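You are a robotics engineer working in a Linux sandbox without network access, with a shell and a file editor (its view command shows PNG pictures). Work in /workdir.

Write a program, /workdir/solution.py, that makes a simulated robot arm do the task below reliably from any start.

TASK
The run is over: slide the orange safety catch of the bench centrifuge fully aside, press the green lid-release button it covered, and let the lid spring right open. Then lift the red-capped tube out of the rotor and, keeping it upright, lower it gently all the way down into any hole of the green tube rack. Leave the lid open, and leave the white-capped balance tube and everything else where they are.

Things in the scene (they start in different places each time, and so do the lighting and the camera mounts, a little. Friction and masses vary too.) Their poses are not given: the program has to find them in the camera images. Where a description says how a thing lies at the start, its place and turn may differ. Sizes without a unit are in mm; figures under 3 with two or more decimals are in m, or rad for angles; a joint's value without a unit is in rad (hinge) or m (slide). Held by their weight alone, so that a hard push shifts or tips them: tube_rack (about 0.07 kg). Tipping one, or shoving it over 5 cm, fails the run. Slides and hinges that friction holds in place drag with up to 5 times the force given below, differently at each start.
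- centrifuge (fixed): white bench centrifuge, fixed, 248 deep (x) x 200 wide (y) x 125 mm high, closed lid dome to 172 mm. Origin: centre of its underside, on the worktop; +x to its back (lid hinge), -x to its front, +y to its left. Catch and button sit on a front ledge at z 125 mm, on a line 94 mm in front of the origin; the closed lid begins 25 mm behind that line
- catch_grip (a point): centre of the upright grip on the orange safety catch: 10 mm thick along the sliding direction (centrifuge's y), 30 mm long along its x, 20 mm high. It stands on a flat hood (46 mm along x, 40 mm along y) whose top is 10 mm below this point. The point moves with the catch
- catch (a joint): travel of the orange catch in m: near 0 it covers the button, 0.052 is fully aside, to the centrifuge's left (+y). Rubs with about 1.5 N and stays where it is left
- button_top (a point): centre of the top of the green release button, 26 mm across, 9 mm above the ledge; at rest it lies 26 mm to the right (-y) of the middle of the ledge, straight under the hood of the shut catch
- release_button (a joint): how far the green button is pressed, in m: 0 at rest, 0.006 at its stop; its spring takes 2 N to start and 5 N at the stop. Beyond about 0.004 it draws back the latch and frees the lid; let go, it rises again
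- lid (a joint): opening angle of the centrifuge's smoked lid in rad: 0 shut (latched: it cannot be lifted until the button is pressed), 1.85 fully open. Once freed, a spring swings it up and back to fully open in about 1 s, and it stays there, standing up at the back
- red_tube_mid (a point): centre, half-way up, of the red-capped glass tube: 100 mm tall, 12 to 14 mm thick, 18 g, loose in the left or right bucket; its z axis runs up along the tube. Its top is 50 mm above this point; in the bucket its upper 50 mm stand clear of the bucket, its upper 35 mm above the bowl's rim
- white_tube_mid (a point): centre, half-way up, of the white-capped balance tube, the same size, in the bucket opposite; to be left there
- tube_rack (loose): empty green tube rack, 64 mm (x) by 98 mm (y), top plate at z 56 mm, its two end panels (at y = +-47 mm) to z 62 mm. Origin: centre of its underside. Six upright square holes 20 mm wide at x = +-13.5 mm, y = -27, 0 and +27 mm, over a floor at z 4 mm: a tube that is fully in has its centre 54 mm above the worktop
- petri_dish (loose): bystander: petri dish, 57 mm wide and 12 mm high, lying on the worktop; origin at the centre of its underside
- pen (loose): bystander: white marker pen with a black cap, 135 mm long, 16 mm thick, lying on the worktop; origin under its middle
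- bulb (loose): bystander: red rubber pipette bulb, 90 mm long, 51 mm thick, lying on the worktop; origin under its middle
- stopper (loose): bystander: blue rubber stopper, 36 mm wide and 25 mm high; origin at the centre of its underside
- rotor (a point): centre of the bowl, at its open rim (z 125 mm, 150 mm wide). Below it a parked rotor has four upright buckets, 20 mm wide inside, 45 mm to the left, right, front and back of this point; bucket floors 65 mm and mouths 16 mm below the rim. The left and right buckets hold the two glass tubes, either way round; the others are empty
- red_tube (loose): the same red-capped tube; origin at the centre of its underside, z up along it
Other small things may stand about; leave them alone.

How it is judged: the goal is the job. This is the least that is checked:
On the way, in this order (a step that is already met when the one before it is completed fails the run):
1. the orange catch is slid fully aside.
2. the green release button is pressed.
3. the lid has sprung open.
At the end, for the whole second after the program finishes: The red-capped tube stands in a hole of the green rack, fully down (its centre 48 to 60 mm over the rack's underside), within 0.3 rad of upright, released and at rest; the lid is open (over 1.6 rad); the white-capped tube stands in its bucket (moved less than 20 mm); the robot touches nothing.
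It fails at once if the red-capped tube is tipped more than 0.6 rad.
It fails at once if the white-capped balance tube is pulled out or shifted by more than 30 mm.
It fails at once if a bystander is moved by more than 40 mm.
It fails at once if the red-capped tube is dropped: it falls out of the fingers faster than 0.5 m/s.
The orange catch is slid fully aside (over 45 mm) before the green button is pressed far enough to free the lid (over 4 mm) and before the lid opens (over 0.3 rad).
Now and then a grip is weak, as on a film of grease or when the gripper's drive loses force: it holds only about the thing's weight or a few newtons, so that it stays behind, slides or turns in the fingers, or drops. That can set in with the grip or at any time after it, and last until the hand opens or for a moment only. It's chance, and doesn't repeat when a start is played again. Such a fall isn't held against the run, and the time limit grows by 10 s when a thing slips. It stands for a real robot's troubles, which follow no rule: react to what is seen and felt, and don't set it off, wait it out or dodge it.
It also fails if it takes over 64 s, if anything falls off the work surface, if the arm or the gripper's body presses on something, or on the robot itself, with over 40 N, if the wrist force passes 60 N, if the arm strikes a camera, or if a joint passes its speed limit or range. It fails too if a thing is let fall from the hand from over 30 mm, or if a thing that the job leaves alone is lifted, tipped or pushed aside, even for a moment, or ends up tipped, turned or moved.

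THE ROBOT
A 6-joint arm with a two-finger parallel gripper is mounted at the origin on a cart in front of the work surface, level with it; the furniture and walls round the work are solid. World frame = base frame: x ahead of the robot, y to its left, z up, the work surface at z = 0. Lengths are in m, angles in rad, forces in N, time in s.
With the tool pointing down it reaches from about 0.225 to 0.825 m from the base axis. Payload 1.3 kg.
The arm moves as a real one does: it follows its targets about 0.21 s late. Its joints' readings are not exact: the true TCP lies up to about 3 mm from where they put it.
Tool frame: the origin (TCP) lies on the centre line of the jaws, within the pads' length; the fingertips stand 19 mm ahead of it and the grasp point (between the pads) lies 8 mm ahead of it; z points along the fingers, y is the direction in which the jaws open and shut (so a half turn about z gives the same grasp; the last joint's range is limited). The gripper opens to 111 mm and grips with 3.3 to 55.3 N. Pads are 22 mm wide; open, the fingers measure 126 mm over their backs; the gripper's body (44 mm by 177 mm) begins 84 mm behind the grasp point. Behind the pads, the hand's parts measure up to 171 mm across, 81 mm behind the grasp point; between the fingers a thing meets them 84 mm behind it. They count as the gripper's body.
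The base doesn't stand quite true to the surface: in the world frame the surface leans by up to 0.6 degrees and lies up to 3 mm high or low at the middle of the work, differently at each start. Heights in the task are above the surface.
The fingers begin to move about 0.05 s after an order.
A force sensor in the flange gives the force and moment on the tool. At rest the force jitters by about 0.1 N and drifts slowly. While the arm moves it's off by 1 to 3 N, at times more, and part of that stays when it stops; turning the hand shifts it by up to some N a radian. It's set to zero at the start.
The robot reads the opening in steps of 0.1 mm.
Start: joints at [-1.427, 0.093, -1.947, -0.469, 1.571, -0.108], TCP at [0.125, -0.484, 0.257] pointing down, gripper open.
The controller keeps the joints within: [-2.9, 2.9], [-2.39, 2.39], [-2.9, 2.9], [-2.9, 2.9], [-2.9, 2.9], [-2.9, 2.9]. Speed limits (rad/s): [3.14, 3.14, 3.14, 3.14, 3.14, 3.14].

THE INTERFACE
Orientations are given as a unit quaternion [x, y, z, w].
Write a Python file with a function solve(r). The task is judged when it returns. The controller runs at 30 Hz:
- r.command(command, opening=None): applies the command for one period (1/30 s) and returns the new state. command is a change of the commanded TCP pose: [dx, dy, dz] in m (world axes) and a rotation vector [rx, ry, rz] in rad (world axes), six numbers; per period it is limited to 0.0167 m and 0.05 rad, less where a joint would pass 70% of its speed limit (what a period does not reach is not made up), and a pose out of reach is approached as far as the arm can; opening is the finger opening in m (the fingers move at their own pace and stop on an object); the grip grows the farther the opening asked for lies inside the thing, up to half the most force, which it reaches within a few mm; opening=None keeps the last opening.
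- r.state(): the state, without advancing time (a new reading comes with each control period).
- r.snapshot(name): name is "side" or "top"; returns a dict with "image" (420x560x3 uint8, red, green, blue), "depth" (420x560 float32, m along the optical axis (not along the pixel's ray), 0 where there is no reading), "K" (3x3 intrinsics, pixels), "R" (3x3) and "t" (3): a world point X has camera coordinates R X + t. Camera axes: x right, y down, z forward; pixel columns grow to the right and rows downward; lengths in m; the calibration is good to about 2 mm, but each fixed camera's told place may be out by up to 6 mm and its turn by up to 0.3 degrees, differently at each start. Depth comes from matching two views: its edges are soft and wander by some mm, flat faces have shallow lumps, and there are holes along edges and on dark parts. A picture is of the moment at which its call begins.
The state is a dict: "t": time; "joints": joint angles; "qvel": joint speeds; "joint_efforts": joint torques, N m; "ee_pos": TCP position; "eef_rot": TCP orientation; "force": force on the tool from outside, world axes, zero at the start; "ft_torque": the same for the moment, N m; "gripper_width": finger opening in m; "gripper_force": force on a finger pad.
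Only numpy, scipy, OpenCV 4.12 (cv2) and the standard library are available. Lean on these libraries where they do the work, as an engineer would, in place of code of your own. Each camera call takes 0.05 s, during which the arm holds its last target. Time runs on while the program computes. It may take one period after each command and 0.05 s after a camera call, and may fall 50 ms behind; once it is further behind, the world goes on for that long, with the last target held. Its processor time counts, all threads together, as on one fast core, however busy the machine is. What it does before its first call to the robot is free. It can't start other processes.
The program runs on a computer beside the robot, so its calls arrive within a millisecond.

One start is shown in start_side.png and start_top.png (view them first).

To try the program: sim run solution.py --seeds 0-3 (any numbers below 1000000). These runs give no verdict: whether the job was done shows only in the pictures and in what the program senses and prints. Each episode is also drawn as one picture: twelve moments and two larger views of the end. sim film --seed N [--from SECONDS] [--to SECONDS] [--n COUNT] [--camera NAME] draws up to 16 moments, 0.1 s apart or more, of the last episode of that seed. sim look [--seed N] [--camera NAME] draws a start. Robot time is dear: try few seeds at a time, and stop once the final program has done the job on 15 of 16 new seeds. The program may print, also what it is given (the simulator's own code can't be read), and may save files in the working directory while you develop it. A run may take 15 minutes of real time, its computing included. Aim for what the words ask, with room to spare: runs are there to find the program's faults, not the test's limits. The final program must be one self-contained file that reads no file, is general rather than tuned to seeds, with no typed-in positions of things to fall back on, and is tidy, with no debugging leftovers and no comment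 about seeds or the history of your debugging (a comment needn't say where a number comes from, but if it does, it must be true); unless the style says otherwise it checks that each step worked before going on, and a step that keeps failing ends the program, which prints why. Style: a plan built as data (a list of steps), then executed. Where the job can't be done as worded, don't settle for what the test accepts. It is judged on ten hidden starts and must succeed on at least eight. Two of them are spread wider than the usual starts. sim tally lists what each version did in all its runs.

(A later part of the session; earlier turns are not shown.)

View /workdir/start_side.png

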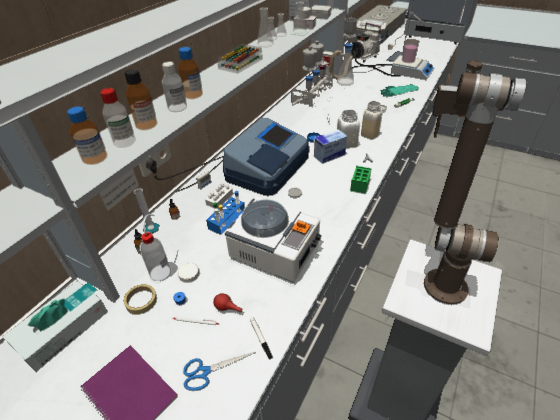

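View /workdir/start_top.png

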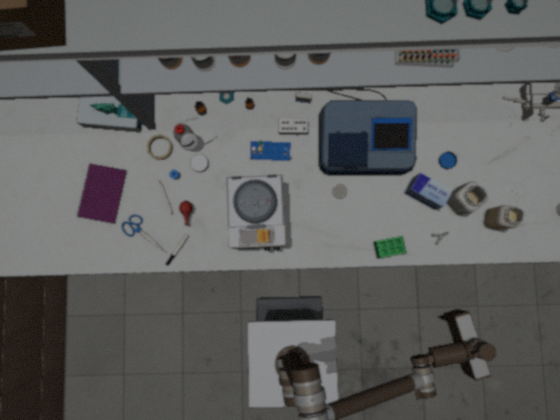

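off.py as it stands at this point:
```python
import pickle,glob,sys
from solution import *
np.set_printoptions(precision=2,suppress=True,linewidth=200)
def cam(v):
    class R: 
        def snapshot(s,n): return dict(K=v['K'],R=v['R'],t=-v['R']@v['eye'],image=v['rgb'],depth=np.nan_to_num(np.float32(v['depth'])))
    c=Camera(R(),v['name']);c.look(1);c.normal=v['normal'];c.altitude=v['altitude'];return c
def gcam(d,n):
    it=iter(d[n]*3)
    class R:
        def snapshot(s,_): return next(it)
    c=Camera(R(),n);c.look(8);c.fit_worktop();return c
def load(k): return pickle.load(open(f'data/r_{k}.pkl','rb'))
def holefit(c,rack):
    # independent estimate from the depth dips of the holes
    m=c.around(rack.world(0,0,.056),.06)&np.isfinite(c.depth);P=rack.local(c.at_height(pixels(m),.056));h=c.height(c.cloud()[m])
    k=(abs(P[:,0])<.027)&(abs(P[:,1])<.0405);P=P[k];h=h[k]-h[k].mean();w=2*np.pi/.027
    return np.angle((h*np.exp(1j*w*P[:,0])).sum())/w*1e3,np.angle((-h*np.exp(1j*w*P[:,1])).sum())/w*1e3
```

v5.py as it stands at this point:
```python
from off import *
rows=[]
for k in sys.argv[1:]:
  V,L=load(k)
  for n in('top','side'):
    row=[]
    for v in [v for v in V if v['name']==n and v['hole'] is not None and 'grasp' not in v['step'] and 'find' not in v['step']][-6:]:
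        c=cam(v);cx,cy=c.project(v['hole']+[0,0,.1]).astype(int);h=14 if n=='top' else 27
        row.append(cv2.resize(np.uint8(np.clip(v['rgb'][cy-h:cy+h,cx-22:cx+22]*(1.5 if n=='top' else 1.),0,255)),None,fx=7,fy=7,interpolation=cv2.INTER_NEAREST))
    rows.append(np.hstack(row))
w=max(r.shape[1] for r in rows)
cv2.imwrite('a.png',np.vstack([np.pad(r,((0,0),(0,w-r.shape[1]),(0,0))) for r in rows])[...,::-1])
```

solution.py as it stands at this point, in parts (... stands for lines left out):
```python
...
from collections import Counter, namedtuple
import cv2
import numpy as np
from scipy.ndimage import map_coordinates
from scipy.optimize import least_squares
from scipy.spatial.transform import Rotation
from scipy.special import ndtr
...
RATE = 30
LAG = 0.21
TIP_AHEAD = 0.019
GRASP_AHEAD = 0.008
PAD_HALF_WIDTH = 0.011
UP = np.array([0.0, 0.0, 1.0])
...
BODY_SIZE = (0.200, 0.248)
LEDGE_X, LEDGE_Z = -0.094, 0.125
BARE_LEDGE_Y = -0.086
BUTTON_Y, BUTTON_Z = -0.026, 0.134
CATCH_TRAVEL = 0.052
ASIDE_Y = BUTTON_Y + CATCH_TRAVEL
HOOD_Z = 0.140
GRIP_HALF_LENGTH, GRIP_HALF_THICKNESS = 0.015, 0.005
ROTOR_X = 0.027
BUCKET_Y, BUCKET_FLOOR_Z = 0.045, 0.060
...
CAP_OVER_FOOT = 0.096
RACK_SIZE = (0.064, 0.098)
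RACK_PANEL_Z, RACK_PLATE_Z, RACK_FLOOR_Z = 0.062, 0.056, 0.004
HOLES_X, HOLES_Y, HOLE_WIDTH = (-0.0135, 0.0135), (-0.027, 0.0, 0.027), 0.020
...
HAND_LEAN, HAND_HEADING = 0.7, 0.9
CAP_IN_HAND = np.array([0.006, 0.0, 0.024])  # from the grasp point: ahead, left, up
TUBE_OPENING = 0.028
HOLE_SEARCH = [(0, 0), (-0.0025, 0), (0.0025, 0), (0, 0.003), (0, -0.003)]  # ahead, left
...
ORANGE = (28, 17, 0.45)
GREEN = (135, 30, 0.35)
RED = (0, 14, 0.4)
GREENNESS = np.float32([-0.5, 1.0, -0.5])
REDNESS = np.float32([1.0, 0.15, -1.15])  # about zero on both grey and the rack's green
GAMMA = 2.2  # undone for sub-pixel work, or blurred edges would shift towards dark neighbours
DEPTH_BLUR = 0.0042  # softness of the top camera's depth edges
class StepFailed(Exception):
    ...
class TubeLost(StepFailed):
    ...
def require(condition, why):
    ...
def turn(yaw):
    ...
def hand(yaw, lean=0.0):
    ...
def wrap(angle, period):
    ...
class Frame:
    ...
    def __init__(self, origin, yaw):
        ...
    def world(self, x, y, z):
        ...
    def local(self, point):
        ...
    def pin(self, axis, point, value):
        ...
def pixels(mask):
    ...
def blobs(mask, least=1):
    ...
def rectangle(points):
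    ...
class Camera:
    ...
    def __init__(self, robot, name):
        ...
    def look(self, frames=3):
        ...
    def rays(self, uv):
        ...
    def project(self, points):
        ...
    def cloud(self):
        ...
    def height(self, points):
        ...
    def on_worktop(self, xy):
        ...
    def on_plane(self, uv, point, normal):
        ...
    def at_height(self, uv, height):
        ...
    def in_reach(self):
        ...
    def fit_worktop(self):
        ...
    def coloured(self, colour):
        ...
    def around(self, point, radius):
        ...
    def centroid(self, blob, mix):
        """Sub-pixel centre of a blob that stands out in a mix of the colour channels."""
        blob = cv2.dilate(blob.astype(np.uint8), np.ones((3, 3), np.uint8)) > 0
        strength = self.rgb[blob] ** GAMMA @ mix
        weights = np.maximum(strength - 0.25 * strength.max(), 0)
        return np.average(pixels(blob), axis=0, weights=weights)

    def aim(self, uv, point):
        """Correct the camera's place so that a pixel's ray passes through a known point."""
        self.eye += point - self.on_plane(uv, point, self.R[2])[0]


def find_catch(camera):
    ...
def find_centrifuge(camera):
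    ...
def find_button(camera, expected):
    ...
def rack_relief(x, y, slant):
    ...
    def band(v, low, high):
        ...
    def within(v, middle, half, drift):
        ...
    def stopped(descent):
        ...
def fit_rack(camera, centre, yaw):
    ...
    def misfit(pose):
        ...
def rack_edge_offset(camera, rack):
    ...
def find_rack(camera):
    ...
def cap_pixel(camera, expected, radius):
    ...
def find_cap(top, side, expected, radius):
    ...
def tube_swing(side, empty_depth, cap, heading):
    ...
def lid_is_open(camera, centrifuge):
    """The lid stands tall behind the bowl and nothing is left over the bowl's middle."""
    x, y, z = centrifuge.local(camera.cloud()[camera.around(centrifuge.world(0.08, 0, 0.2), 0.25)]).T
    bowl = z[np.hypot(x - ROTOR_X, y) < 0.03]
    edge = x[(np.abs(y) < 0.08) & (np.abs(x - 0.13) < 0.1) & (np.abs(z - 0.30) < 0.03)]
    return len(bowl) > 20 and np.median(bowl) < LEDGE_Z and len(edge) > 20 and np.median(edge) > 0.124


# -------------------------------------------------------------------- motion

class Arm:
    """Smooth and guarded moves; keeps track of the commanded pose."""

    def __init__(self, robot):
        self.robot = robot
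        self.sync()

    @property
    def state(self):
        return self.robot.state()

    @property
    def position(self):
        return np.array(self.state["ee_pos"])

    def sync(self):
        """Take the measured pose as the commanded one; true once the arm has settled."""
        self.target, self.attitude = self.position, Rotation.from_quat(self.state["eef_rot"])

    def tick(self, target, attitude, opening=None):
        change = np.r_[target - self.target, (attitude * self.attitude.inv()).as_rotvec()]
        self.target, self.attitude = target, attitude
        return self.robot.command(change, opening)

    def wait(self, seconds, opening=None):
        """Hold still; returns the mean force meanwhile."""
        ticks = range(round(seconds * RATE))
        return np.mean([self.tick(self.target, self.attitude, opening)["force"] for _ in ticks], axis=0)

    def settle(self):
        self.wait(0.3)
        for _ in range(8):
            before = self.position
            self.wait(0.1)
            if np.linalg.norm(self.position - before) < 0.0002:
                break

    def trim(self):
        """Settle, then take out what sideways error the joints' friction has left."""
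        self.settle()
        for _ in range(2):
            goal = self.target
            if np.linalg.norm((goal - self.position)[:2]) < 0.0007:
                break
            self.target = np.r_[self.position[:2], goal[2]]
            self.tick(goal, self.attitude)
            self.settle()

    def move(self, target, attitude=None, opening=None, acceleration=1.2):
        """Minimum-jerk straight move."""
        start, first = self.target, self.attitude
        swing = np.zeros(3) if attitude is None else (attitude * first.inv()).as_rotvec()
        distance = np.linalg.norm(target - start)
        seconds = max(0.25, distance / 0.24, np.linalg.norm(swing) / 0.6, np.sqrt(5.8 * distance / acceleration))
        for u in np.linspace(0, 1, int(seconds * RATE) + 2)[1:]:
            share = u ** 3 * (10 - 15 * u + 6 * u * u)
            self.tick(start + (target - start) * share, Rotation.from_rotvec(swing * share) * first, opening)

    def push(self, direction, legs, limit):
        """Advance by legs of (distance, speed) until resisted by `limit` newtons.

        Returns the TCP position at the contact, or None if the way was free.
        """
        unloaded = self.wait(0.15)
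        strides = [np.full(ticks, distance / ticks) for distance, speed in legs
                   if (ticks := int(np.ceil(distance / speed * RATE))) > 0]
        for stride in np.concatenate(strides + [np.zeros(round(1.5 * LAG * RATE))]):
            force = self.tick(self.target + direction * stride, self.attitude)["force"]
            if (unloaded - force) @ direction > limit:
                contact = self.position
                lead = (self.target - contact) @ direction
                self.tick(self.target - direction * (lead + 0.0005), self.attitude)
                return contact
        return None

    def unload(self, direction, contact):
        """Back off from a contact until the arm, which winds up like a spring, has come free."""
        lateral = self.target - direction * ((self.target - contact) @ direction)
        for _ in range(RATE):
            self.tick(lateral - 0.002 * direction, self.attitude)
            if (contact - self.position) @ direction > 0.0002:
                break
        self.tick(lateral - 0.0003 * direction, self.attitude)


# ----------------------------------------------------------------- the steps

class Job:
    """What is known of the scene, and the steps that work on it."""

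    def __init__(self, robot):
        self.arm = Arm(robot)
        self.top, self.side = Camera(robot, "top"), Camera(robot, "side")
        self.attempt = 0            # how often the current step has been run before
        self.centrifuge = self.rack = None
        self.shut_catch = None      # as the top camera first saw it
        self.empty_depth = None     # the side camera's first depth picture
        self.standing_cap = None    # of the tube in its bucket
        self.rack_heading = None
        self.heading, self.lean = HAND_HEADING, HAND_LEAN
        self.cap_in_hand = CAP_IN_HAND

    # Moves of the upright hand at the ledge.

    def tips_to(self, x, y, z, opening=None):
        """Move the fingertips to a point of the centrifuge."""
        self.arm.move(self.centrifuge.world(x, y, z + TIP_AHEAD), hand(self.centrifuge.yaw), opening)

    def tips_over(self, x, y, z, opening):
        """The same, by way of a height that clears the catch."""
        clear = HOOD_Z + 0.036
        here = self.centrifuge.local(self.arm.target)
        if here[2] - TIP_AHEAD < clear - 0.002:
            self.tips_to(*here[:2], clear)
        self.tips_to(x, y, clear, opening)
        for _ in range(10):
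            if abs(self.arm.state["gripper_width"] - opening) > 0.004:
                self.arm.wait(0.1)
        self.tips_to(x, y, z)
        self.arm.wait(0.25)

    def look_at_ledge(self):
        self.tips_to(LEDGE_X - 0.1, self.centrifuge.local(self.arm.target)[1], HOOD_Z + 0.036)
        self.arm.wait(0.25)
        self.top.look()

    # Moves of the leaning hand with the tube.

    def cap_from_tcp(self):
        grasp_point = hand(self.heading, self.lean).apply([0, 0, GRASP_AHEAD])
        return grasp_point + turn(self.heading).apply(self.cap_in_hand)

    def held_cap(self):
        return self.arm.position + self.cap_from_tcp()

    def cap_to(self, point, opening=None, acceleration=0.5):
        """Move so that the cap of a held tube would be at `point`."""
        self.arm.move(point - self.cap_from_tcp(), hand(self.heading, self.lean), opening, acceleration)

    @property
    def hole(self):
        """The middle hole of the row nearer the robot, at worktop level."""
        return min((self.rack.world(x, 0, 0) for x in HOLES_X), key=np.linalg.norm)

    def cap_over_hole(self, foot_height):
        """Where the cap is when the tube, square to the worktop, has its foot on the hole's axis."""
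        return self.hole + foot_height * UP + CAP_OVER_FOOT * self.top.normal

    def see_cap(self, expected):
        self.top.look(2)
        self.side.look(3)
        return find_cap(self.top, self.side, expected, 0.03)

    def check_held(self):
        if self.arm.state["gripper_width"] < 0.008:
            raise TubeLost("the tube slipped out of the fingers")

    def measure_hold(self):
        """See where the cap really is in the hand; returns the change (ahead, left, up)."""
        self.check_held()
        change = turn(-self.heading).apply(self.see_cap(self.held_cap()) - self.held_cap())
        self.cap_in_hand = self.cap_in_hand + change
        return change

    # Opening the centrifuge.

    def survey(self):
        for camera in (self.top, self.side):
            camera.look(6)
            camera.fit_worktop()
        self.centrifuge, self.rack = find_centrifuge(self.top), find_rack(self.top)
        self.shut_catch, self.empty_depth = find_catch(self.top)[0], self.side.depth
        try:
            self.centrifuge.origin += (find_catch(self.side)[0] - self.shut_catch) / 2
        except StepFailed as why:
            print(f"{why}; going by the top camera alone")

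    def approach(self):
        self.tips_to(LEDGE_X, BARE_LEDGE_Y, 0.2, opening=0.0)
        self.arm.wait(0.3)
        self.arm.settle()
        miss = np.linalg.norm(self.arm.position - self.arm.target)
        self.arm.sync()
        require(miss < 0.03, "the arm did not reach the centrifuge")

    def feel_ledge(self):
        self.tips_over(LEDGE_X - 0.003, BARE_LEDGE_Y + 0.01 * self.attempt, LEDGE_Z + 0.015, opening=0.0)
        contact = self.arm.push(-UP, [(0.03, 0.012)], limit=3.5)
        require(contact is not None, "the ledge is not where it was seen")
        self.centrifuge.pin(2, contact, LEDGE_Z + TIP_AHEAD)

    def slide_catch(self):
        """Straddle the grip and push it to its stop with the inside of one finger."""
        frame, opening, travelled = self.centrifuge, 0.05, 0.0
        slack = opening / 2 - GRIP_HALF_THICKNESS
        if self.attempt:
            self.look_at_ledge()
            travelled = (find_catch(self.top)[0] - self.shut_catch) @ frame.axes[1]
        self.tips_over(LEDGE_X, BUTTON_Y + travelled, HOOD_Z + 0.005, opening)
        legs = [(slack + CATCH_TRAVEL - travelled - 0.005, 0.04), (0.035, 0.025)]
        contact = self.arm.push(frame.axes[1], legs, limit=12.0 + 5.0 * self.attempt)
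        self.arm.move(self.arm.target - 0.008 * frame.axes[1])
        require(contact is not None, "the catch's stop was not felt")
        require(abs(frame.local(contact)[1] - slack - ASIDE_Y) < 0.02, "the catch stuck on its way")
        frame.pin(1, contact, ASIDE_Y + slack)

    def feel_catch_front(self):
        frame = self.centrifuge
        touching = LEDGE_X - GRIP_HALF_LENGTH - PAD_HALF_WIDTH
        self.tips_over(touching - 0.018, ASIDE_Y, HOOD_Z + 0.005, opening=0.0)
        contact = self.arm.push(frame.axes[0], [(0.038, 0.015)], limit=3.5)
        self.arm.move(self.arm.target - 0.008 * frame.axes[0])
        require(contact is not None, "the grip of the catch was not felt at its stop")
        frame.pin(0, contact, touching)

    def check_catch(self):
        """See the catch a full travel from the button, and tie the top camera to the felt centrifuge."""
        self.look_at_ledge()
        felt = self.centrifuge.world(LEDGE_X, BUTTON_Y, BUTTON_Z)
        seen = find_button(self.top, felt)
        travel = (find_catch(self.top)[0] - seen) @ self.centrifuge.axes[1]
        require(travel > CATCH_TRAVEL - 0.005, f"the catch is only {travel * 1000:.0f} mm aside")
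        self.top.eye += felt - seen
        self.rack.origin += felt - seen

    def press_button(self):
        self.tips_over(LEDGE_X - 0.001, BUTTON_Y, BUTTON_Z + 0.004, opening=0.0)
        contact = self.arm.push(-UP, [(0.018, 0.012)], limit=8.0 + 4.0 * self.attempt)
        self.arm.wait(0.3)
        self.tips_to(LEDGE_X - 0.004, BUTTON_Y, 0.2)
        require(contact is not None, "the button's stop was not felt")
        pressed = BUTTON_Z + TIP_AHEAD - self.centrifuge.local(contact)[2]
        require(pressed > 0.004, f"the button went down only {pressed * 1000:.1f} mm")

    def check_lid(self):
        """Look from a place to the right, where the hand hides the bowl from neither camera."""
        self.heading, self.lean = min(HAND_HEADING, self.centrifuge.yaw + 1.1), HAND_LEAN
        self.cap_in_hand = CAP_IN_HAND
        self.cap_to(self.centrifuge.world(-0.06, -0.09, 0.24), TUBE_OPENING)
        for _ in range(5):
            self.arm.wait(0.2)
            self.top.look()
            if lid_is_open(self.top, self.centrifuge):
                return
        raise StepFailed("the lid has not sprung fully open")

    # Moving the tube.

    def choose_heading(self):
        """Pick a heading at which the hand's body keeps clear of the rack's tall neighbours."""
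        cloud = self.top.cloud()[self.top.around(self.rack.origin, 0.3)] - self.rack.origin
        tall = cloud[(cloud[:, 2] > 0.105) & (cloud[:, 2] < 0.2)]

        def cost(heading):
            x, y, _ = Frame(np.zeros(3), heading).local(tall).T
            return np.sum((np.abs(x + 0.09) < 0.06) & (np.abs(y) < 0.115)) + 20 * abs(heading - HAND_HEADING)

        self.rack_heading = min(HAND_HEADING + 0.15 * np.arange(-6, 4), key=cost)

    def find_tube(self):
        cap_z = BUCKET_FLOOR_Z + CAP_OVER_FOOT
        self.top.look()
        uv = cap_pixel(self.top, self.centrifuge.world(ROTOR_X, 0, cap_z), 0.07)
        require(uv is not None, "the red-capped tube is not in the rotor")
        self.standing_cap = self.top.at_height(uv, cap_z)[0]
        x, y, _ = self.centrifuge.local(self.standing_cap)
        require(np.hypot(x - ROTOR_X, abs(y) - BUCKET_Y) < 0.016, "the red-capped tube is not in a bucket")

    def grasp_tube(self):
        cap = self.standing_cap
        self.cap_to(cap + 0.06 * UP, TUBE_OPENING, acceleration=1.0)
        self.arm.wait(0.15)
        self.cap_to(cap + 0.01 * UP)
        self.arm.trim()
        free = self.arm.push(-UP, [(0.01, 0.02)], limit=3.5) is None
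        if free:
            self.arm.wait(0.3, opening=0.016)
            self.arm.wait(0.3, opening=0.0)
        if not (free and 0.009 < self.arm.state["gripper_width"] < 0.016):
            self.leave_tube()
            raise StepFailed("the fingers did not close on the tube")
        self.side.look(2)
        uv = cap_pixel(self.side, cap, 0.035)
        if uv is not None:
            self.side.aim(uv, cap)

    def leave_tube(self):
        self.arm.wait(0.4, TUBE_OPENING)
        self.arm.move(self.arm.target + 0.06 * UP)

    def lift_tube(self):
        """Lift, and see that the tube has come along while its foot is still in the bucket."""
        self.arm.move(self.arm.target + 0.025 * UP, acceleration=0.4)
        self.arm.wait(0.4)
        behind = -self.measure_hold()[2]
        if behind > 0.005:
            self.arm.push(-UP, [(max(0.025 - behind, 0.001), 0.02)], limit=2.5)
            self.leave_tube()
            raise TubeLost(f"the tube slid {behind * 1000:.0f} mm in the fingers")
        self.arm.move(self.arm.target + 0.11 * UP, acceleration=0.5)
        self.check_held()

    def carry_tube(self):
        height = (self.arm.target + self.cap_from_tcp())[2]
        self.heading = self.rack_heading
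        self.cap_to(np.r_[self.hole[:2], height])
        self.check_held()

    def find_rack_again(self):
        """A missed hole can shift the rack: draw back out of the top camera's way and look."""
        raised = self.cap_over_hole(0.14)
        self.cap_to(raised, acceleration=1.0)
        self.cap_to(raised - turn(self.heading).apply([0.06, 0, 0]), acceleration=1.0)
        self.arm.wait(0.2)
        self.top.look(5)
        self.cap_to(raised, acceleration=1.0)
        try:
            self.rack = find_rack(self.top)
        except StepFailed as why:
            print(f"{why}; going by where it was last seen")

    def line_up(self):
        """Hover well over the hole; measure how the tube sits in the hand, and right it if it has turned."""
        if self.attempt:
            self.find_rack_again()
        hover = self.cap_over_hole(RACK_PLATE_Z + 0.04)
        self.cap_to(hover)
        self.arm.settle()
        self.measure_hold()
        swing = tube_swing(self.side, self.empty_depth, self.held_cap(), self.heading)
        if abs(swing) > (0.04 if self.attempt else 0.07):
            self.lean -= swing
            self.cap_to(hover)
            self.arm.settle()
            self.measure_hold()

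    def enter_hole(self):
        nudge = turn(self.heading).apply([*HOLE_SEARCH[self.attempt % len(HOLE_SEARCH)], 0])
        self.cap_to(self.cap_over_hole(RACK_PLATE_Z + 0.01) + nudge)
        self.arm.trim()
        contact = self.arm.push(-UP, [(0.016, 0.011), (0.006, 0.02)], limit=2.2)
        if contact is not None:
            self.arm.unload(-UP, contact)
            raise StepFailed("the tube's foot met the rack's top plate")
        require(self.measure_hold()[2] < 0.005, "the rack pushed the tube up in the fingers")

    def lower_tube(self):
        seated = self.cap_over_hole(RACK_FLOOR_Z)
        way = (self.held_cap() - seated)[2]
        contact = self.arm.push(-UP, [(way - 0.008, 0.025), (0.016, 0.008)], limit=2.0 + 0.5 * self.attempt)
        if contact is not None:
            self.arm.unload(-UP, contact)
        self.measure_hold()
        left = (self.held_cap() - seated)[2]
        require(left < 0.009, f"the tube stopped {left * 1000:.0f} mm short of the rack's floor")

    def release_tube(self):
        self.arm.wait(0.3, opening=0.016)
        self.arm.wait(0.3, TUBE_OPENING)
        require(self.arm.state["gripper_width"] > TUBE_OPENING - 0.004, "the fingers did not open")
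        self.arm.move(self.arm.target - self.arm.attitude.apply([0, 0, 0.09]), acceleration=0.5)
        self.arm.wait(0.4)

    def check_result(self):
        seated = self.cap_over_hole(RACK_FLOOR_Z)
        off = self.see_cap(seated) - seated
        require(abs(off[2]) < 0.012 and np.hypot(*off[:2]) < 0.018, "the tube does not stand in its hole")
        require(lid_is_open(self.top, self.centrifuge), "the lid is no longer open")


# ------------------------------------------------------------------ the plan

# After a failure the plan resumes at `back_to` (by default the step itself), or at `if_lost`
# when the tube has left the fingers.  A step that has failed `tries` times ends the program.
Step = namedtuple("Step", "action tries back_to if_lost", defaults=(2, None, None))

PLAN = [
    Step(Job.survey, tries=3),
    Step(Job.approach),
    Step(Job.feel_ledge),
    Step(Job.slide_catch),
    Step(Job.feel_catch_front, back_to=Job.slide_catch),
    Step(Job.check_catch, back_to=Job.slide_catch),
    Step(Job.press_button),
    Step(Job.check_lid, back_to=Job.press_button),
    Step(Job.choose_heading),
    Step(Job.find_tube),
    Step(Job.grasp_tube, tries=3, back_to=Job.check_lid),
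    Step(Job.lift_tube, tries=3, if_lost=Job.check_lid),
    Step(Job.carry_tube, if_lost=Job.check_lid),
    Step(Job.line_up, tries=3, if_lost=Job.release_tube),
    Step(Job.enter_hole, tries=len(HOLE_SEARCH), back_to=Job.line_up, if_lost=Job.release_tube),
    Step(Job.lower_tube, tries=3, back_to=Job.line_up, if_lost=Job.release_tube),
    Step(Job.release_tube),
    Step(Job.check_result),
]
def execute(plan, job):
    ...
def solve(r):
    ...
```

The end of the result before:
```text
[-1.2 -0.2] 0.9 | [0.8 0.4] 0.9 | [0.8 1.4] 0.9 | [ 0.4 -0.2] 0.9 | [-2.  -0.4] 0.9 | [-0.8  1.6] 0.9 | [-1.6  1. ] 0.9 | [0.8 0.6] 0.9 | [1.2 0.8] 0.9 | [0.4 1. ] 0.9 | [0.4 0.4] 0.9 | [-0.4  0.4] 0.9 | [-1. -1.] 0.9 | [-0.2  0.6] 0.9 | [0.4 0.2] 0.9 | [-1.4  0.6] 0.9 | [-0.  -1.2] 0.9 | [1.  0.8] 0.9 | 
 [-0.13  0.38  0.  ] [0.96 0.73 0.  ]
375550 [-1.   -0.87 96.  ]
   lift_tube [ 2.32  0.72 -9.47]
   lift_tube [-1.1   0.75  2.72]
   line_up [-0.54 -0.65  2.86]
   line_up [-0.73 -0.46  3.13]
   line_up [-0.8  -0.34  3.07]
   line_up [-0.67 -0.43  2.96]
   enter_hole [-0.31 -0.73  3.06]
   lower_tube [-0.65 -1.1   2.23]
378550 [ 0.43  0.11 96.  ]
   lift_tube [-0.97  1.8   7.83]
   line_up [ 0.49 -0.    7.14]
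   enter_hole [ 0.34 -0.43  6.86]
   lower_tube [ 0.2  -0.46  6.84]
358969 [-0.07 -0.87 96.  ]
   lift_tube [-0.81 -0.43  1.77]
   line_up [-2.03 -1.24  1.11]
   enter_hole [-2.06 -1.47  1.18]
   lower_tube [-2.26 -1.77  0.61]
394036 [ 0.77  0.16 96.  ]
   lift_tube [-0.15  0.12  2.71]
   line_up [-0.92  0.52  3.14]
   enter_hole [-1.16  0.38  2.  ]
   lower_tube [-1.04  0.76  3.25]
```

```bash
cd /workdir; rm data/r_* data/e_*; cat solution.py tail.py > dev.py && sim run dev.py --seeds 7-12 | grep -v "printed:\|drawn"
```

```text
seed 7: ran (43.54 s, 0.17 s of it while the program computed)
  peaks (forces smoothed over 0.04 s; joint_speed as a share of its limit): {'wrist_N': 16.52, 'joint_speed': 0.4}
    pin 2 -3.7; pin 1 -4.2; pin 0 -0.8; 28.1 lift_tube  cap-held [-0.   1.1  1.3] vs seat [129.4 203.7  85.2] side [-0.2 -0. ] w 11.8 F 27.6
    32.9 line_up  cap-held [ 0.7 -1.6  0.4] vs seat [ 1.5 -0.4 92.5] side [0.1 0. ] w 11.8 F 27.6
    swing -0.010
    36.5 enter_hole  cap-held [ 0.  -0.1  0. ] vs seat [-0.1  0.  40.1] side [0. 0.] w 11.8 F 27.6
    39.9 lower_tube  cap-held [ 0.2  0.3 -1.2] vs seat [-0.5  0.9  2.8] side [0.1 0. ] w 11.8 F 27.6
    42.1 check_result  cap-held [ 58.2  -0.9 -67.2] vs seat [0.7 0.1 3.3] side [0.3 0. ] w 28.0 F 0.0
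    Done: the red-capped tube stands in the rack and the lid is open.
    log 375550 end t 42.1 heading 0.9 hole [ 425.7 -175.8   -2.2]
    rack end [-0.2 -0.2 -0. ] -0.014
    held: width 11.8..11.8 force 27.6..27.7 q [1.42, 0.51, 2.43, 1.51, 2.27, 1.94]
seed 8: ran (44.56 s, 0.19 s of it while the program computed)
  peaks (forces smoothed over 0.04 s; joint_speed as a share of its limit): {'wrist_N': 16.77, 'joint_speed': 0.4}
    pin 2 -4.7; pin 1 1.5; pin 0 2.1; 28.1 lift_tube  cap-held [-0.7  0.7  0.5] vs seat [160.8 579.7  80.9] side [-0.2 -0. ] w 11.8 F 27.6
    33.8 line_up  cap-held [ 1.3 -0.1  3.1] vs seat [ 1.   1.1 95.2] side [0. 0.] w 11.8 F 27.6
    swing 0.013
    37.4 enter_hole  cap-held [0.1 0.2 0.6] vs seat [-0.   0.2 40.7] side [0. 0.] w 11.8 F 27.6
    40.9 lower_tube  cap-held [-0.1  0.1 -0.9] vs seat [-0.7  0.9  5. ] side [0.1 0. ] w 11.8 F 27.6
    43.1 check_result  cap-held [ 57.8  -0.4 -66.6] vs seat [0.  0.  6.3] side [0. 0.] w 28.0 F 0.0
    Done: the red-capped tube stands in the rack and the lid is open.
    log 363404 end t 43.1 heading 0.9 hole [ 420.7 -306.    -0.8]
    rack end [-0.1 -0.2  0. ] -0.002
    held: width 11.8..11.8 force 27.6..27.7 q [1.43, 0.69, 2.36, 1.78, 2.26, 2.11]
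seed 9: ran (43.18 s, 0.15 s of it while the program computed)
  peaks (forces smoothed over 0.04 s; joint_speed as a share of its limit): {'wrist_N': 17.73, 'joint_speed': 0.33}
    pin 2 4.1; pin 1 -7.1; pin 0 -6.5; 26.3 lift_tube  cap-held [-0.6  0.7  0.7] vs seat [120.1 473.8  79. ] side [0.1 0. ] w 11.8 F 27.6
    31.8 line_up  cap-held [-1.1 -1.4 -1.7] vs seat [ 0.2 -1.8 90.3] side [-1.  -0.1] w 11.8 F 27.6
    swing 0.035
    35.3 enter_hole  cap-held [ 0.  -0.2 -0.7] vs seat [ 0.2  0.2 39.4] side [-1.  -0.1] w 11.8 F 27.6
    39.5 lower_tube  cap-held [-0.3  0.5 -0.1] vs seat [-1.1  0.9 -0.9] side [-0.9 -0.1] w 11.8 F 27.6
    41.8 check_result  cap-held [ 58.1  -0.8 -68.1] vs seat [ 0.3  0.  -0.8] side [-0.7 -0.1] w 28.0 F 0.0
    Done: the red-capped tube stands in the rack and the lid is open.
    log 367650 end t 41.8 heading 0.9 hole [ 438.8 -313.9    0.5]
    rack end [-0.   0.4 -0. ] -0.010
    held: width 11.8..11.8 force 27.6..27.7 q [1.43, 0.61, 2.39, 1.76, 2.27, 2.08]
seed 10: ran (42.57 s, 0.17 s of it while the program computed)
  peaks (forces smoothed over 0.04 s; joint_speed as a share of its limit): {'wrist_N': 18.34, 'joint_speed': 0.4}
    pin 2 2.8; pin 1 -10.0; pin 0 3.0; 26.8 lift_tube  cap-held [-0.1 -0.7  0.5] vs seat [ 95.7 161.9  82.2] side [0.1 0. ] w 11.8 F 27.6
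    31.6 line_up  cap-held [-0.5 -1.  -0.7] vs seat [ 0.6 -0.8 91.3] side [0.1 0. ] w 11.8 F 27.6
    swing -0.041
    35.1 enter_hole  cap-held [0.5 0.7 0.9] vs seat [-0.1  1.1 41. ] side [-0.1 -0. ] w 11.8 F 27.6
    38.9 lower_tube  cap-held [-0.1 -0.3 -3.5] vs seat [-0.2  2.1 -1.3] side [0.2 0. ] w 11.8 F 27.6
    41.2 check_result  cap-held [ 58.4   1.1 -65.7] vs seat [-0.8  1.7  1.4] side [0.1 0. ] w 28.0 F 0.0
    Done: the red-capped tube stands in the rack and the lid is open.
    log 382838 end t 41.2 heading 0.9 hole [ 463.4 -233.1   -0.8]
    rack end [ 0.  -0.3 -0. ] -0.011
    held: width 11.8..11.8 force 27.6..27.6 q [1.43, 0.52, 2.4, 1.47, 2.27, 1.94]
seed 11: ran (45.29 s, 0.16 s of it while the program computed)
  peaks (forces smoothed over 0.04 s; joint_speed as a share of its limit): {'wrist_N': 16.97, 'joint_speed': 0.41}
    pin 2 -3.9; pin 1 -6.8; pin 0 0.8; 27.6 lift_tube  cap-held [-0.9  1.2  0.5] vs seat [163.3 685.9  78.6] side [-0.4 -0.1] w 11.8 F 27.6
    33.8 line_up  cap-held [ 2.8 -2.3  1.1] vs seat [ 3.6  0.9 93.1] side [-0.8 -0.1] w 11.8 F 27.6
    swing -0.025
    37.5 enter_hole  cap-held [-0.5 -0.  -0.9] vs seat [-0.3 -0.4 39.2] side [-0.6 -0. ] w 11.8 F 27.6
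    41.6 lower_tube  cap-held [0.1 0.6 0.6] vs seat [-0.9  2.   0.3] side [-0.7 -0.1] w 11.8 F 27.6
    43.9 check_result  cap-held [ 57.8   0.9 -68.3] vs seat [-0.5  1.5  0.9] side [-0.6 -0.1] w 28.0 F 0.0
    Done: the red-capped tube stands in the rack and the lid is open.
    log 353085 end t 43.9 heading 0.9 hole [ 400.1 -434.3   -1.8]
    rack end [-0.2  0.  -0. ] -0.005
    held: width 11.8..11.8 force 27.6..27.6 q [1.43, 0.67, 2.41, 1.82, 2.26, 2.25]
seed 12: ran (43.83 s, 0.16 s of it while the program computed)
  peaks (forces smoothed over 0.04 s; joint_speed as a share of its limit): {'wrist_N': 19.18, 'joint_speed': 0.4}
    pin 2 -0.1; pin 1 -9.2; pin 0 0.9; 26.8 lift_tube  cap-held [-0.6 -0.5 -0.9] vs seat [  2.  273.5  79.2] side [-0.1 -0. ] w 11.8 F 27.6
    31.6 line_up  cap-held [-0.9 -0.5  1.2] vs seat [-0.1 -0.9 93.3] side [-0.4 -0.1] w 11.8 F 27.6
    swing 0.010
    36.2 enter_hole  cap-held [ 0.2 -0.1  0. ] vs seat [ 0.2  0.1 40.2] side [-0.4 -0.1] w 11.8 F 27.6
    40.1 lower_tube  cap-held [-0.3  0.7  0.1] vs seat [-0.8  1.4  1.9] side [-0.7 -0.1] w 11.8 F 27.6
    42.4 check_result  cap-held [ 58.3   0.4 -68.1] vs seat [-0.4  1.4  1.9] side [-0.5 -0.1] w 28.0 F 0.0
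    Done: the red-capped tube stands in the rack and the lid is open.
    log 352074 end t 42.4 heading 0.9 hole [ 535.9 -236.7    1.6]
    rack end [-0.3  0.  -0. ] 0.008
    held: width 11.8..11.8 force 27.6..27.7 q [1.42, 0.61, 2.46, 1.56, 2.28, 1.81]
6 run
```

```bash
cd /workdir; cat > t9.py <<'E'
from off import *
for f in sorted(glob.glob('data/r_*')):
    V,L=pickle.load(open(f,'rb'));T,S=cam(V[-2]),cam(V[-1]);h=V[-1]['hole'];e=h+[0,0,.1];o=V[-1]['cf'][0]
    a=(find_cap(T,S,e,.03)-e)[2];d=(S.height(h)-T.height(h))-(S.height(o)-T.height(o));S.eye[2]+=d
    z=[s['ee_pos'][2] for n,p,s in L if n=='lower_tube'];z2=[s['ee_pos'][2] for n,p,s in L if n=='release_tube'];F=np.array([s['force'][2] for n,p,s in L if n=='lower_tube'])
    print(f,np.array([a,d,(find_cap(T,S,e,.03)-e)[2],min(z)-h[2]-.0821,min(z2)-min(z),z2[0]-min(z)])*1e3,round(F.max()-F[:5].mean(),1))
E
python3 t9.py; python3 v5.py 363404 382838 353085
```

View /workdir/a.png

```text
data/r_352074.pkl [ 1.93 -0.96  0.81  0.42 -0.05  1.16] 5.1
data/r_353085.pkl [ 0.92  2.13  3.54 -1.1   0.23  0.23] 4.1
data/r_363404.pkl [ 6.36 -2.31  3.62  0.65  0.28  1.24] 4.4
data/r_367650.pkl [-0.81  1.87  1.42  0.02  0.05  1.07] 4.2
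data/r_375550.pkl [ 3.26 -0.63  2.55  0.9  -0.5   1.46] 4.2
data/r_382838.pkl [ 1.38 -0.37  0.96  0.81 -0.5   1.  ] 4.3
```

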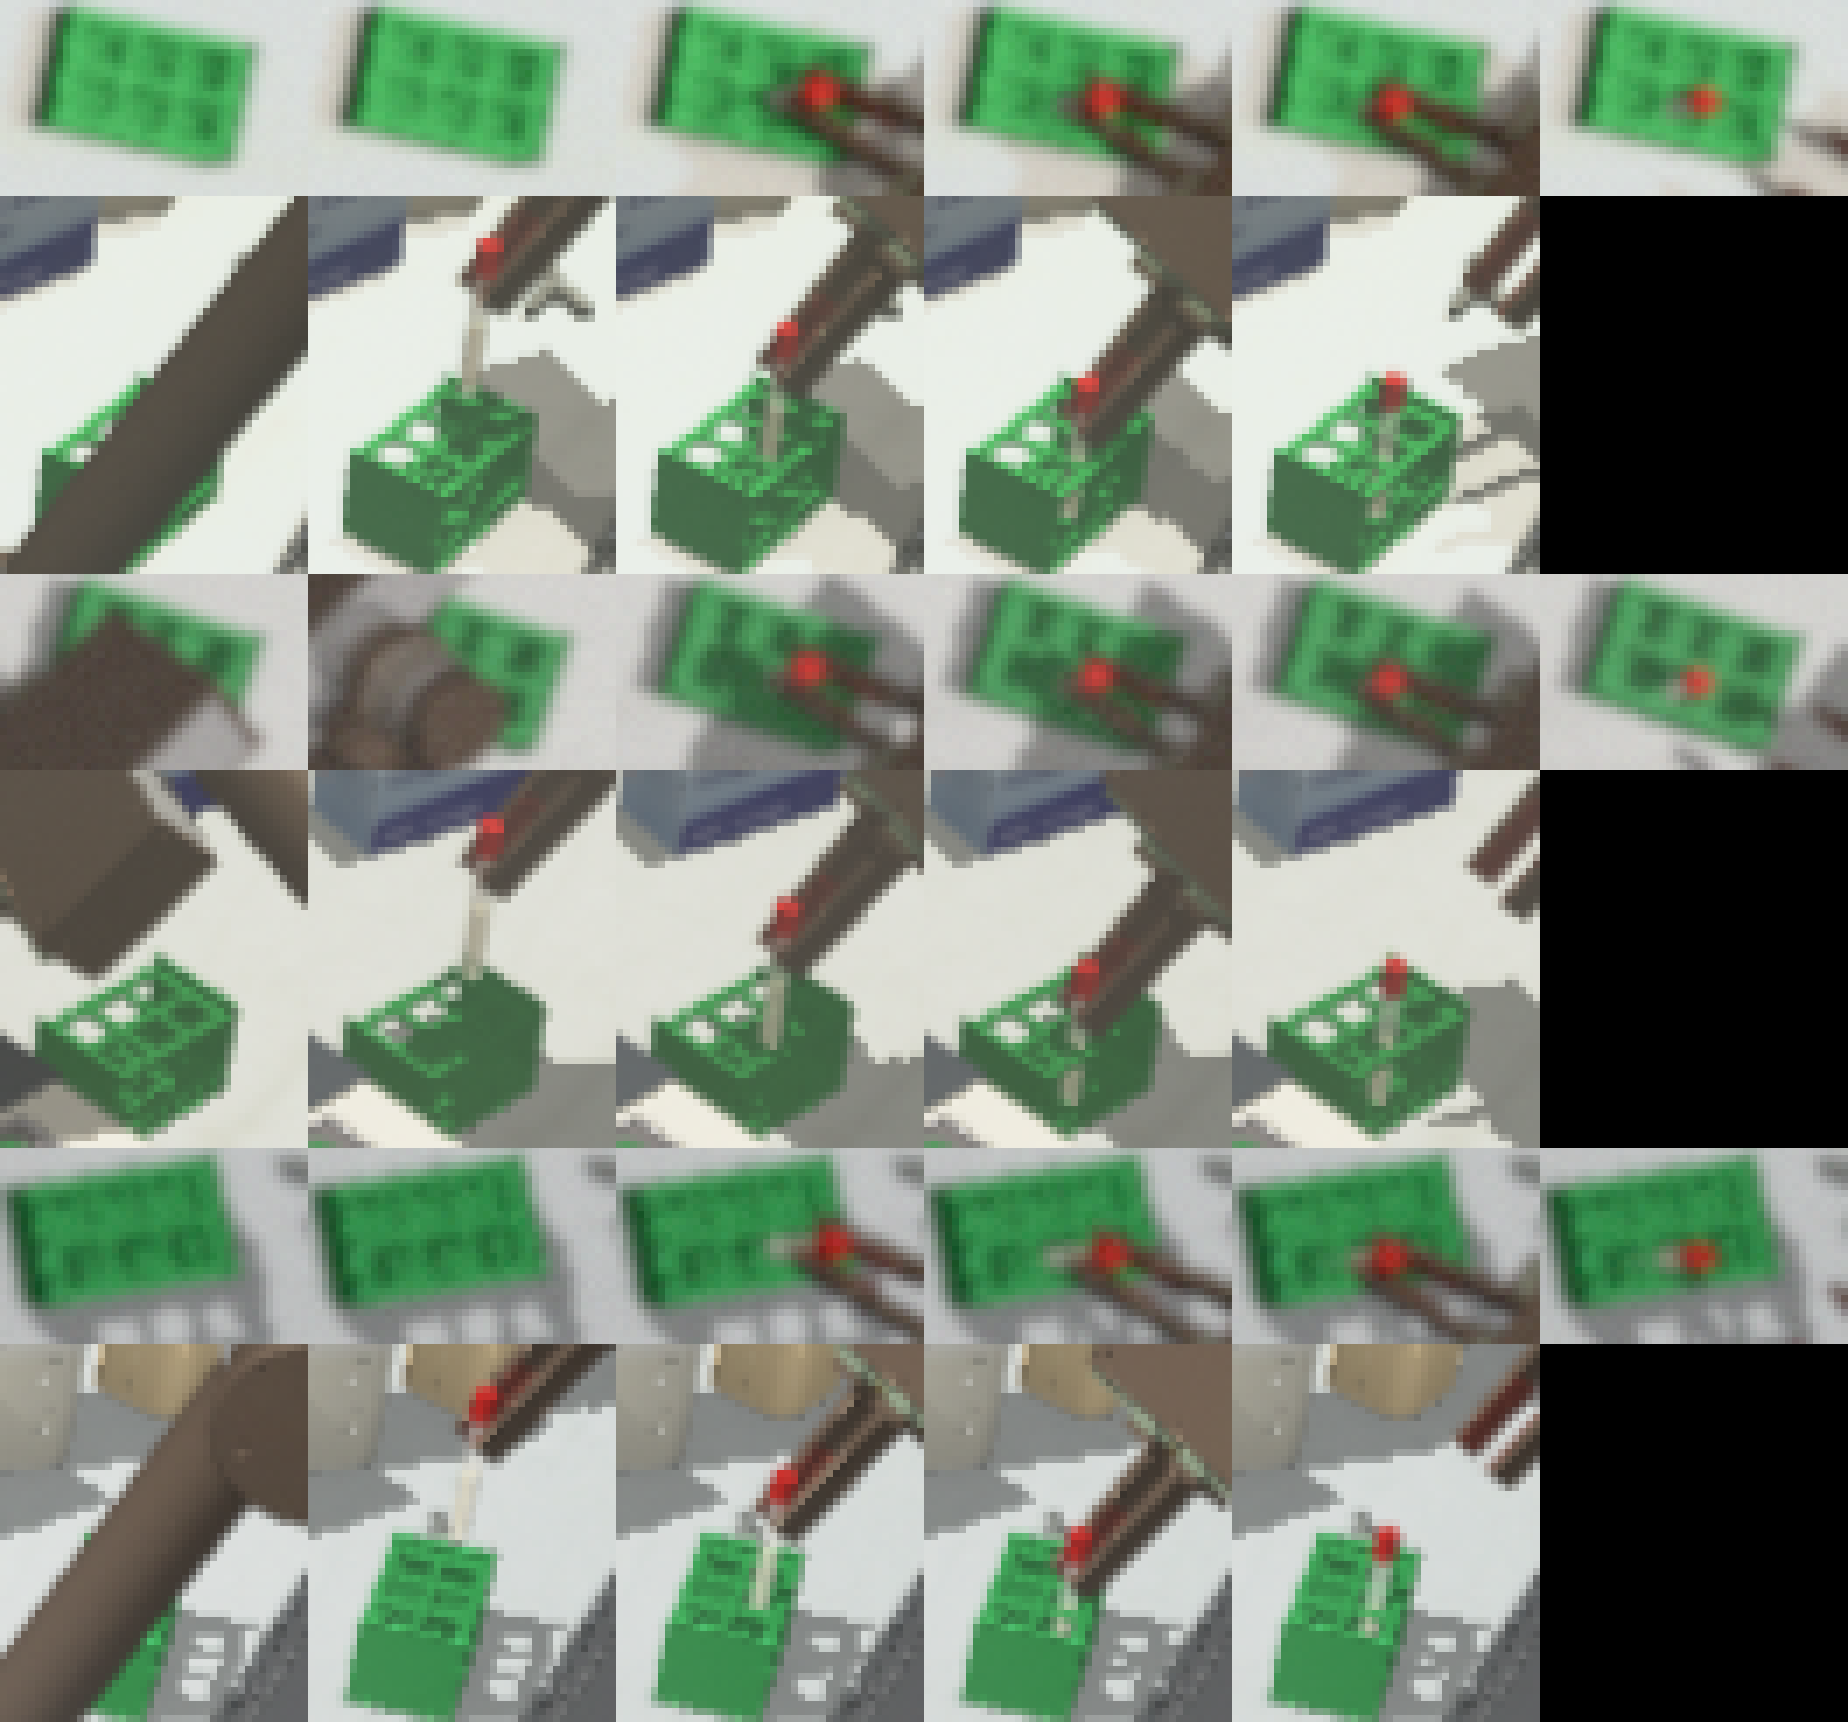

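```bash
cd /workdir; python3 - <<'E'
s=open('solution.py').read()
def rep(a,b):
    global s
    assert s.count(a)==1,(s.count(a),a)
    s=s.replace(a,b)
rep('''    def aim(self, uv, point):''','''    def level_with(self, other, pivot):
        """Turn the camera about a point of the worktop so that it sees the same slope as another."""
        swing = Rotation.from_rotvec(np.cross(self.normal, other.normal)).as_matrix()
        self.eye = pivot + swing @ (self.eye - pivot)
        self.R, self.normal = self.R @ swing.T, other.normal
        self.pixel_rays = self.pixel_rays @ np.float32(swing.T)

    def aim(self, uv, point):''')
rep('''going by the top camera alone")
''','''going by the top camera alone")
        self.side.level_with(self.top, self.centrifuge.origin)
''')
open('solution.py','w').write(s)
E
cat > inj.py <<'E'
def _wrap(name,f):
    old=getattr(Job,name);new=lambda self:f(self,old);new.__name__=name;new.__code__=new.__code__.replace(co_name=name)
    PLAN[:]=[Step(*[new if x is old else x for x in s]) for s in PLAN]
E
cat solution.py tail.py inj.py - > devA.py <<'E'
def _g(j,o):
    j.cap_in_hand=CAP_IN_HAND-[0,0,.022];o(j)
def _c(j,o):
    o(j);j.cap_in_hand=CAP_IN_HAND
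def _k(j,o):
    if not j.attempt: j.look_at_ledge();raise StepFailed('injected')
    o(j)
_wrap('grasp_tube',_g);_wrap('carry_tube',_c);_wrap('check_catch',_k)
E
cat solution.py tail.py inj.py - > devB.py <<'E'
def _c(j,o):
    j.rack.origin+=[.003,-.007,0];o(j)
_wrap('carry_tube',_c)
E
cat solution.py tail.py inj.py - > devC.py <<'E'
def _c(j,o):
    j.lean-=.16;o(j)
_wrap('carry_tube',_c)
E
for p in A:13 B:14 C:15; do sim run dev${p%:*}.py --seeds ${p#*:} | grep -v "printed:\|drawn"; done
```

```text
seed 13: ran (52.13 s, 0.17 s of it while the program computed)
  peaks (forces smoothed over 0.04 s; joint_speed as a share of its limit): {'wrist_N': 26.16, 'joint_speed': 0.39}
    pin 2 -2.6; pin 1 -6.4; pin 0 1.5; check_catch: injected; resuming at slide_catch.
    pin 1 0.4; pin 0 -0.0; 36.4 lift_tube  cap-held [ 0.5 -0.1 -0.4] vs seat [ 85.6 209.   81.2] side [-0. -0.] w 11.5 F 27.6
    41.2 line_up  cap-held [  0.3  -0.8 -22. ] vs seat [ 0.7 -0.6 70.1] side [0.2 0. ] w 11.5 F 27.6
    swing -0.069
    44.4 enter_hole  cap-held [-0.5 -0.3 -0.7] vs seat [-0.2 -0.9 39.4] side [0.1 0. ] w 11.5 F 27.6
    48.5 lower_tube  cap-held [ 0.1  0.9 -0. ] vs seat [-1.3  0.3  1. ] side [0.2 0. ] w 11.5 F 27.6
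    50.7 check_result  cap-held [ 58.1  -0.2 -68.6] vs seat [-0.6  0.   0.4] side [0.6 0.1] w 28.0 F 0.0
    Done: the red-capped tube stands in the rack and the lid is open.
    log 392159 end t 50.7 heading 0.9 hole [ 511.5 -198.    -1. ]
    rack end [-0.1 -0.1  0. ] 0.010
    held: width 11.5..11.5 force 27.6..27.7 q [1.43, 0.51, 2.32, 1.36, 2.28, 1.8]
1 run
seed 14: ran (59.64 s, 0.17 s of it while the program computed)
  peaks (forces smoothed over 0.04 s; joint_speed as a share of its limit): {'wrist_N': 19.71, 'joint_speed': 0.35}
    pin 2 -1.2; pin 1 -6.6; pin 0 -3.7; 26.5 lift_tube  cap-held [-0.4  2.6  1.4] vs seat [ -1.4 400.5  80.2] side [-0.6 -0.1] w 11.6 F 27.5
    31.8 line_up  cap-held [ 2.2 -1.8  1. ] vs seat [ 2.6  0.4 93.1] side [-0.4 -0.1] w 11.6 F 27.5
    swing 0.027
    enter_hole: the tube's foot met the rack's top plate; resuming at line_up.
    39.0 line_up  cap-held [ 0.  -0.2 -1.1] vs seat [ 0.3  0.1 91. ] side [-0.3 -0. ] w 11.6 F 27.5
    swing 0.063
    40.3 line_up  cap-held [1.  0.2 0.4] vs seat [ 0.7  1.2 92.5] side [-0.4 -0.1] w 11.6 F 27.5
    enter_hole: the tube's foot met the rack's top plate; resuming at line_up.
    47.5 line_up  cap-held [ 0.5  0.2 -0.1] vs seat [ 0.3  0.7 91.9] side [-0.3 -0.1] w 11.6 F 27.5
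    swing -0.041
    48.6 line_up  cap-held [-0.7  0.9  0.4] vs seat [-2.  -0.5 92. ] side [-0.3 -0.1] w 11.6 F 27.5
    52.1 enter_hole  cap-held [-0.2 -1.   0.3] vs seat [ 2.3  1.3 40.4] side [-0.3 -0. ] w 11.6 F 27.5
    56.0 lower_tube  cap-held [-0.4  0.4  0.2] vs seat [0.8 2.  2.3] side [-0.4 -0.1] w 11.6 F 27.5
    58.2 check_result  cap-held [ 52.2  -0.2 -69.4] vs seat [ 0.6 -0.4  3. ] side [-0.2 -0. ] w 28.0 F 0.0
    Done: the red-capped tube stands in the rack and the lid is open.
    log 350695 end t 58.2 heading 0.9 hole [ 513.8 -340.6    1. ]
    rack end [-0.3 -0.2 -0. ] 0.004
    held: width 11.6..11.6 force 27.5..27.6 q [1.43, 0.66, 2.5, 1.65, 2.27, 1.99]
1 run
seed 15: ran (52.42 s, 0.17 s of it while the program computed)
  peaks (forces smoothed over 0.04 s; joint_speed as a share of its limit): {'wrist_N': 17.97, 'joint_speed': 0.38}
    pin 2 -0.6; pin 1 -8.5; pin 0 2.5; 27.3 lift_tube  cap-held [-0.6  1.4  1. ] vs seat [197.  472.1  86.8] side [-0.3 -0. ] w 11.8 F 27.6
    32.8 line_up  cap-held [ 3.2 -3.  -3.1] vs seat [ 4.3  0.7 88.9] side [0.2 0. ] w 11.8 F 27.6
    swing -0.202
    34.2 line_up  cap-held [-5.1  0.1  1.3] vs seat [-3.2 -3.8 93.3] side [0.1 0. ] w 11.8 F 27.6
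    enter_hole: the tube's foot met the rack's top plate; resuming at line_up.
    41.3 line_up  cap-held [-0.3 -0.2  0.2] vs seat [ 0.2 -0.1 92.3] side [-0. -0.] w 11.8 F 27.6
    swing 0.018
    44.8 enter_hole  cap-held [ 0.4  0.5 -0. ] vs seat [-1.7 -1.3 40. ] side [0.1 0. ] w 11.8 F 27.6
    48.7 lower_tube  cap-held [-0.5  0.5 -0.5] vs seat [-3.  -0.8  0.9] side [0.1 0. ] w 11.8 F 27.6
    51.0 check_result  cap-held [ 67.9  -1.2 -64.7] vs seat [1.8 2.4 1.7] side [0.2 0. ] w 28.0 F 0.0
    Done: the red-capped tube stands in the rack and the lid is open.
    log 359172 end t 51.0 heading 0.9 hole [ 393.  -297.3   -7.3]
    rack end [-0.2 -0.1 -0. ] 0.004
    held: width 11.8..11.8 force 27.6..27.6 q [1.42, 0.64, 2.33, 1.71, 2.26, 2.19]
1 run
```

```bash
cd /workdir; cat > t10.py <<'E'
from off import *
def refine(side,B,cap,heading,rough):
    angles=rough+np.arange(-0.12,0.121,0.005)
    axes=turn(heading).apply(np.c_[np.sin(angles),0*angles,-np.cos(angles)])
    line=cap+axes[:,None]*np.linspace(0.055,0.088,14)[:,None]
    across=np.cross(axes,cap-side.eye);across/=np.linalg.norm(across,axis=1,keepdims=True)
    def col(im,o):
        uv=np.float32(side.project(line+o*across[:,None]));return cv2.remap(im,uv,None,cv2.INTER_LINEAR)
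    def edge(im,s): return np.linalg.norm(col(im,s*.004)-col(im,s*.0085),axis=2)
    out=[]
    for k in(0,1):
        sc=np.sqrt(np.maximum(edge(side.rgb,1)-k*edge(B,1),0)*np.maximum(edge(side.rgb,-1)-k*edge(B,-1),0)).mean(1)
        out+=[np.average(angles,weights=np.maximum(sc-.7*sc.max(),0)),sc.max()]
    return np.array(out)*100
for f in sorted(glob.glob('data/r_*')):
    V,L=pickle.load(open(f,'rb'));B=cam(V[1])
    for a,b in zip(V,V[1:]):
        if a['name']=='top' and b['name']=='side' and a['step']=='line_up':
            T,S=cam(a),cam(b);c=find_cap(T,S,a['hole']+[0,0,.19],.03);r=tube_swing(S,B.depth,c,.9)
            lean=np.arccos(-Rotation.from_quat(a['state']['eef_rot']).apply(UP)[2])-.7
            print(f,'true %.1f depth %.1f'%(lean*100,r*100),refine(S,B.rgb,c,.9,r),end=' ')
            S.aim(cap_pixel(S,c,.03),c);r=tube_swing(S,B.depth,c,.9);print('aimed: %.1f'%(r*100),refine(S,B.rgb,c,.9,r))
E
python3 t10.py
```

```text
data/r_350695.pkl true -0.0 depth 2.7 [ 2.85 22.1   2.76  9.88] aimed: 0.4 [ 0.52 21.77  0.39 10.33]
data/r_350695.pkl true 0.0 depth 6.3 [ 4.49 23.72  3.9  10.14] aimed: 4.4 [ 2.52 23.41  1.74 10.77]
data/r_350695.pkl true -6.3 depth -4.4 [-1.72 21.95 -2.59 10.69] aimed: -7.0 [-4.72 21.81 -5.98 11.75]
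data/r_350695.pkl true -6.3 depth -4.1 [-1.98 22.84 -2.49 11.03] aimed: -6.6 [-4.46 23.08 -5.14 11.91]
data/r_350695.pkl true -2.2 depth -0.4 [ 2.76 22.54  2.66  9.66] aimed: -2.6 [ 0.19 22.56 -0.23 10.37]
data/r_352074.pkl true 0.0 depth 1.0 [ 2.13 44.98  2.   44.03] aimed: -1.1 [-0.47 45.94 -0.58 45.28]
data/r_353085.pkl true 0.0 depth -2.5 [ 1.68 10.89  1.39  5.97] aimed: -7.4 [-2.95 10.69 -4.11  5.33]
data/r_359172.pkl true -16.0 depth -20.5 [-16.39  45.88 -16.39  45.64] aimed: -18.0 [-15.45  46.01 -15.46  45.76]
data/r_359172.pkl true 4.2 depth -1.4 [ 3.76 40.25  3.74 39.93] aimed: -0.6 [ 4.59 40.21  4.58 39.83]
data/r_359172.pkl true 4.2 depth 1.8 [ 4.27 40.52  4.16 39.89] aimed: 1.7 [ 4.24 40.52  4.12 39.89]
data/r_363404.pkl true -0.0 depth 1.3 [-0.19 25.5  -0.31 24.9 ] aimed: 1.4 [-0.12 25.49 -0.23 24.89]
data/r_367650.pkl true -0.0 depth 3.5 [ 4.94 36.67  4.78 35.81] aimed: -2.7 [-1.38 37.35 -1.48 36.68]
data/r_375550.pkl true -0.0 depth -1.0 [ 0.36 42.2   0.36 41.74] aimed: -0.6 [ 0.79 42.17  0.79 41.71]
data/r_382838.pkl true 0.0 depth -4.1 [-1.36 25.57 -1.99 20.3 ] aimed: -3.3 [-0.57 25.58 -1.13 19.84]
data/r_392159.pkl true 0.0 depth -7.0 [-3.66 26.65 -3.39 20.67] aimed: -6.0 [-2.58 26.77 -2.33 20.74]
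```

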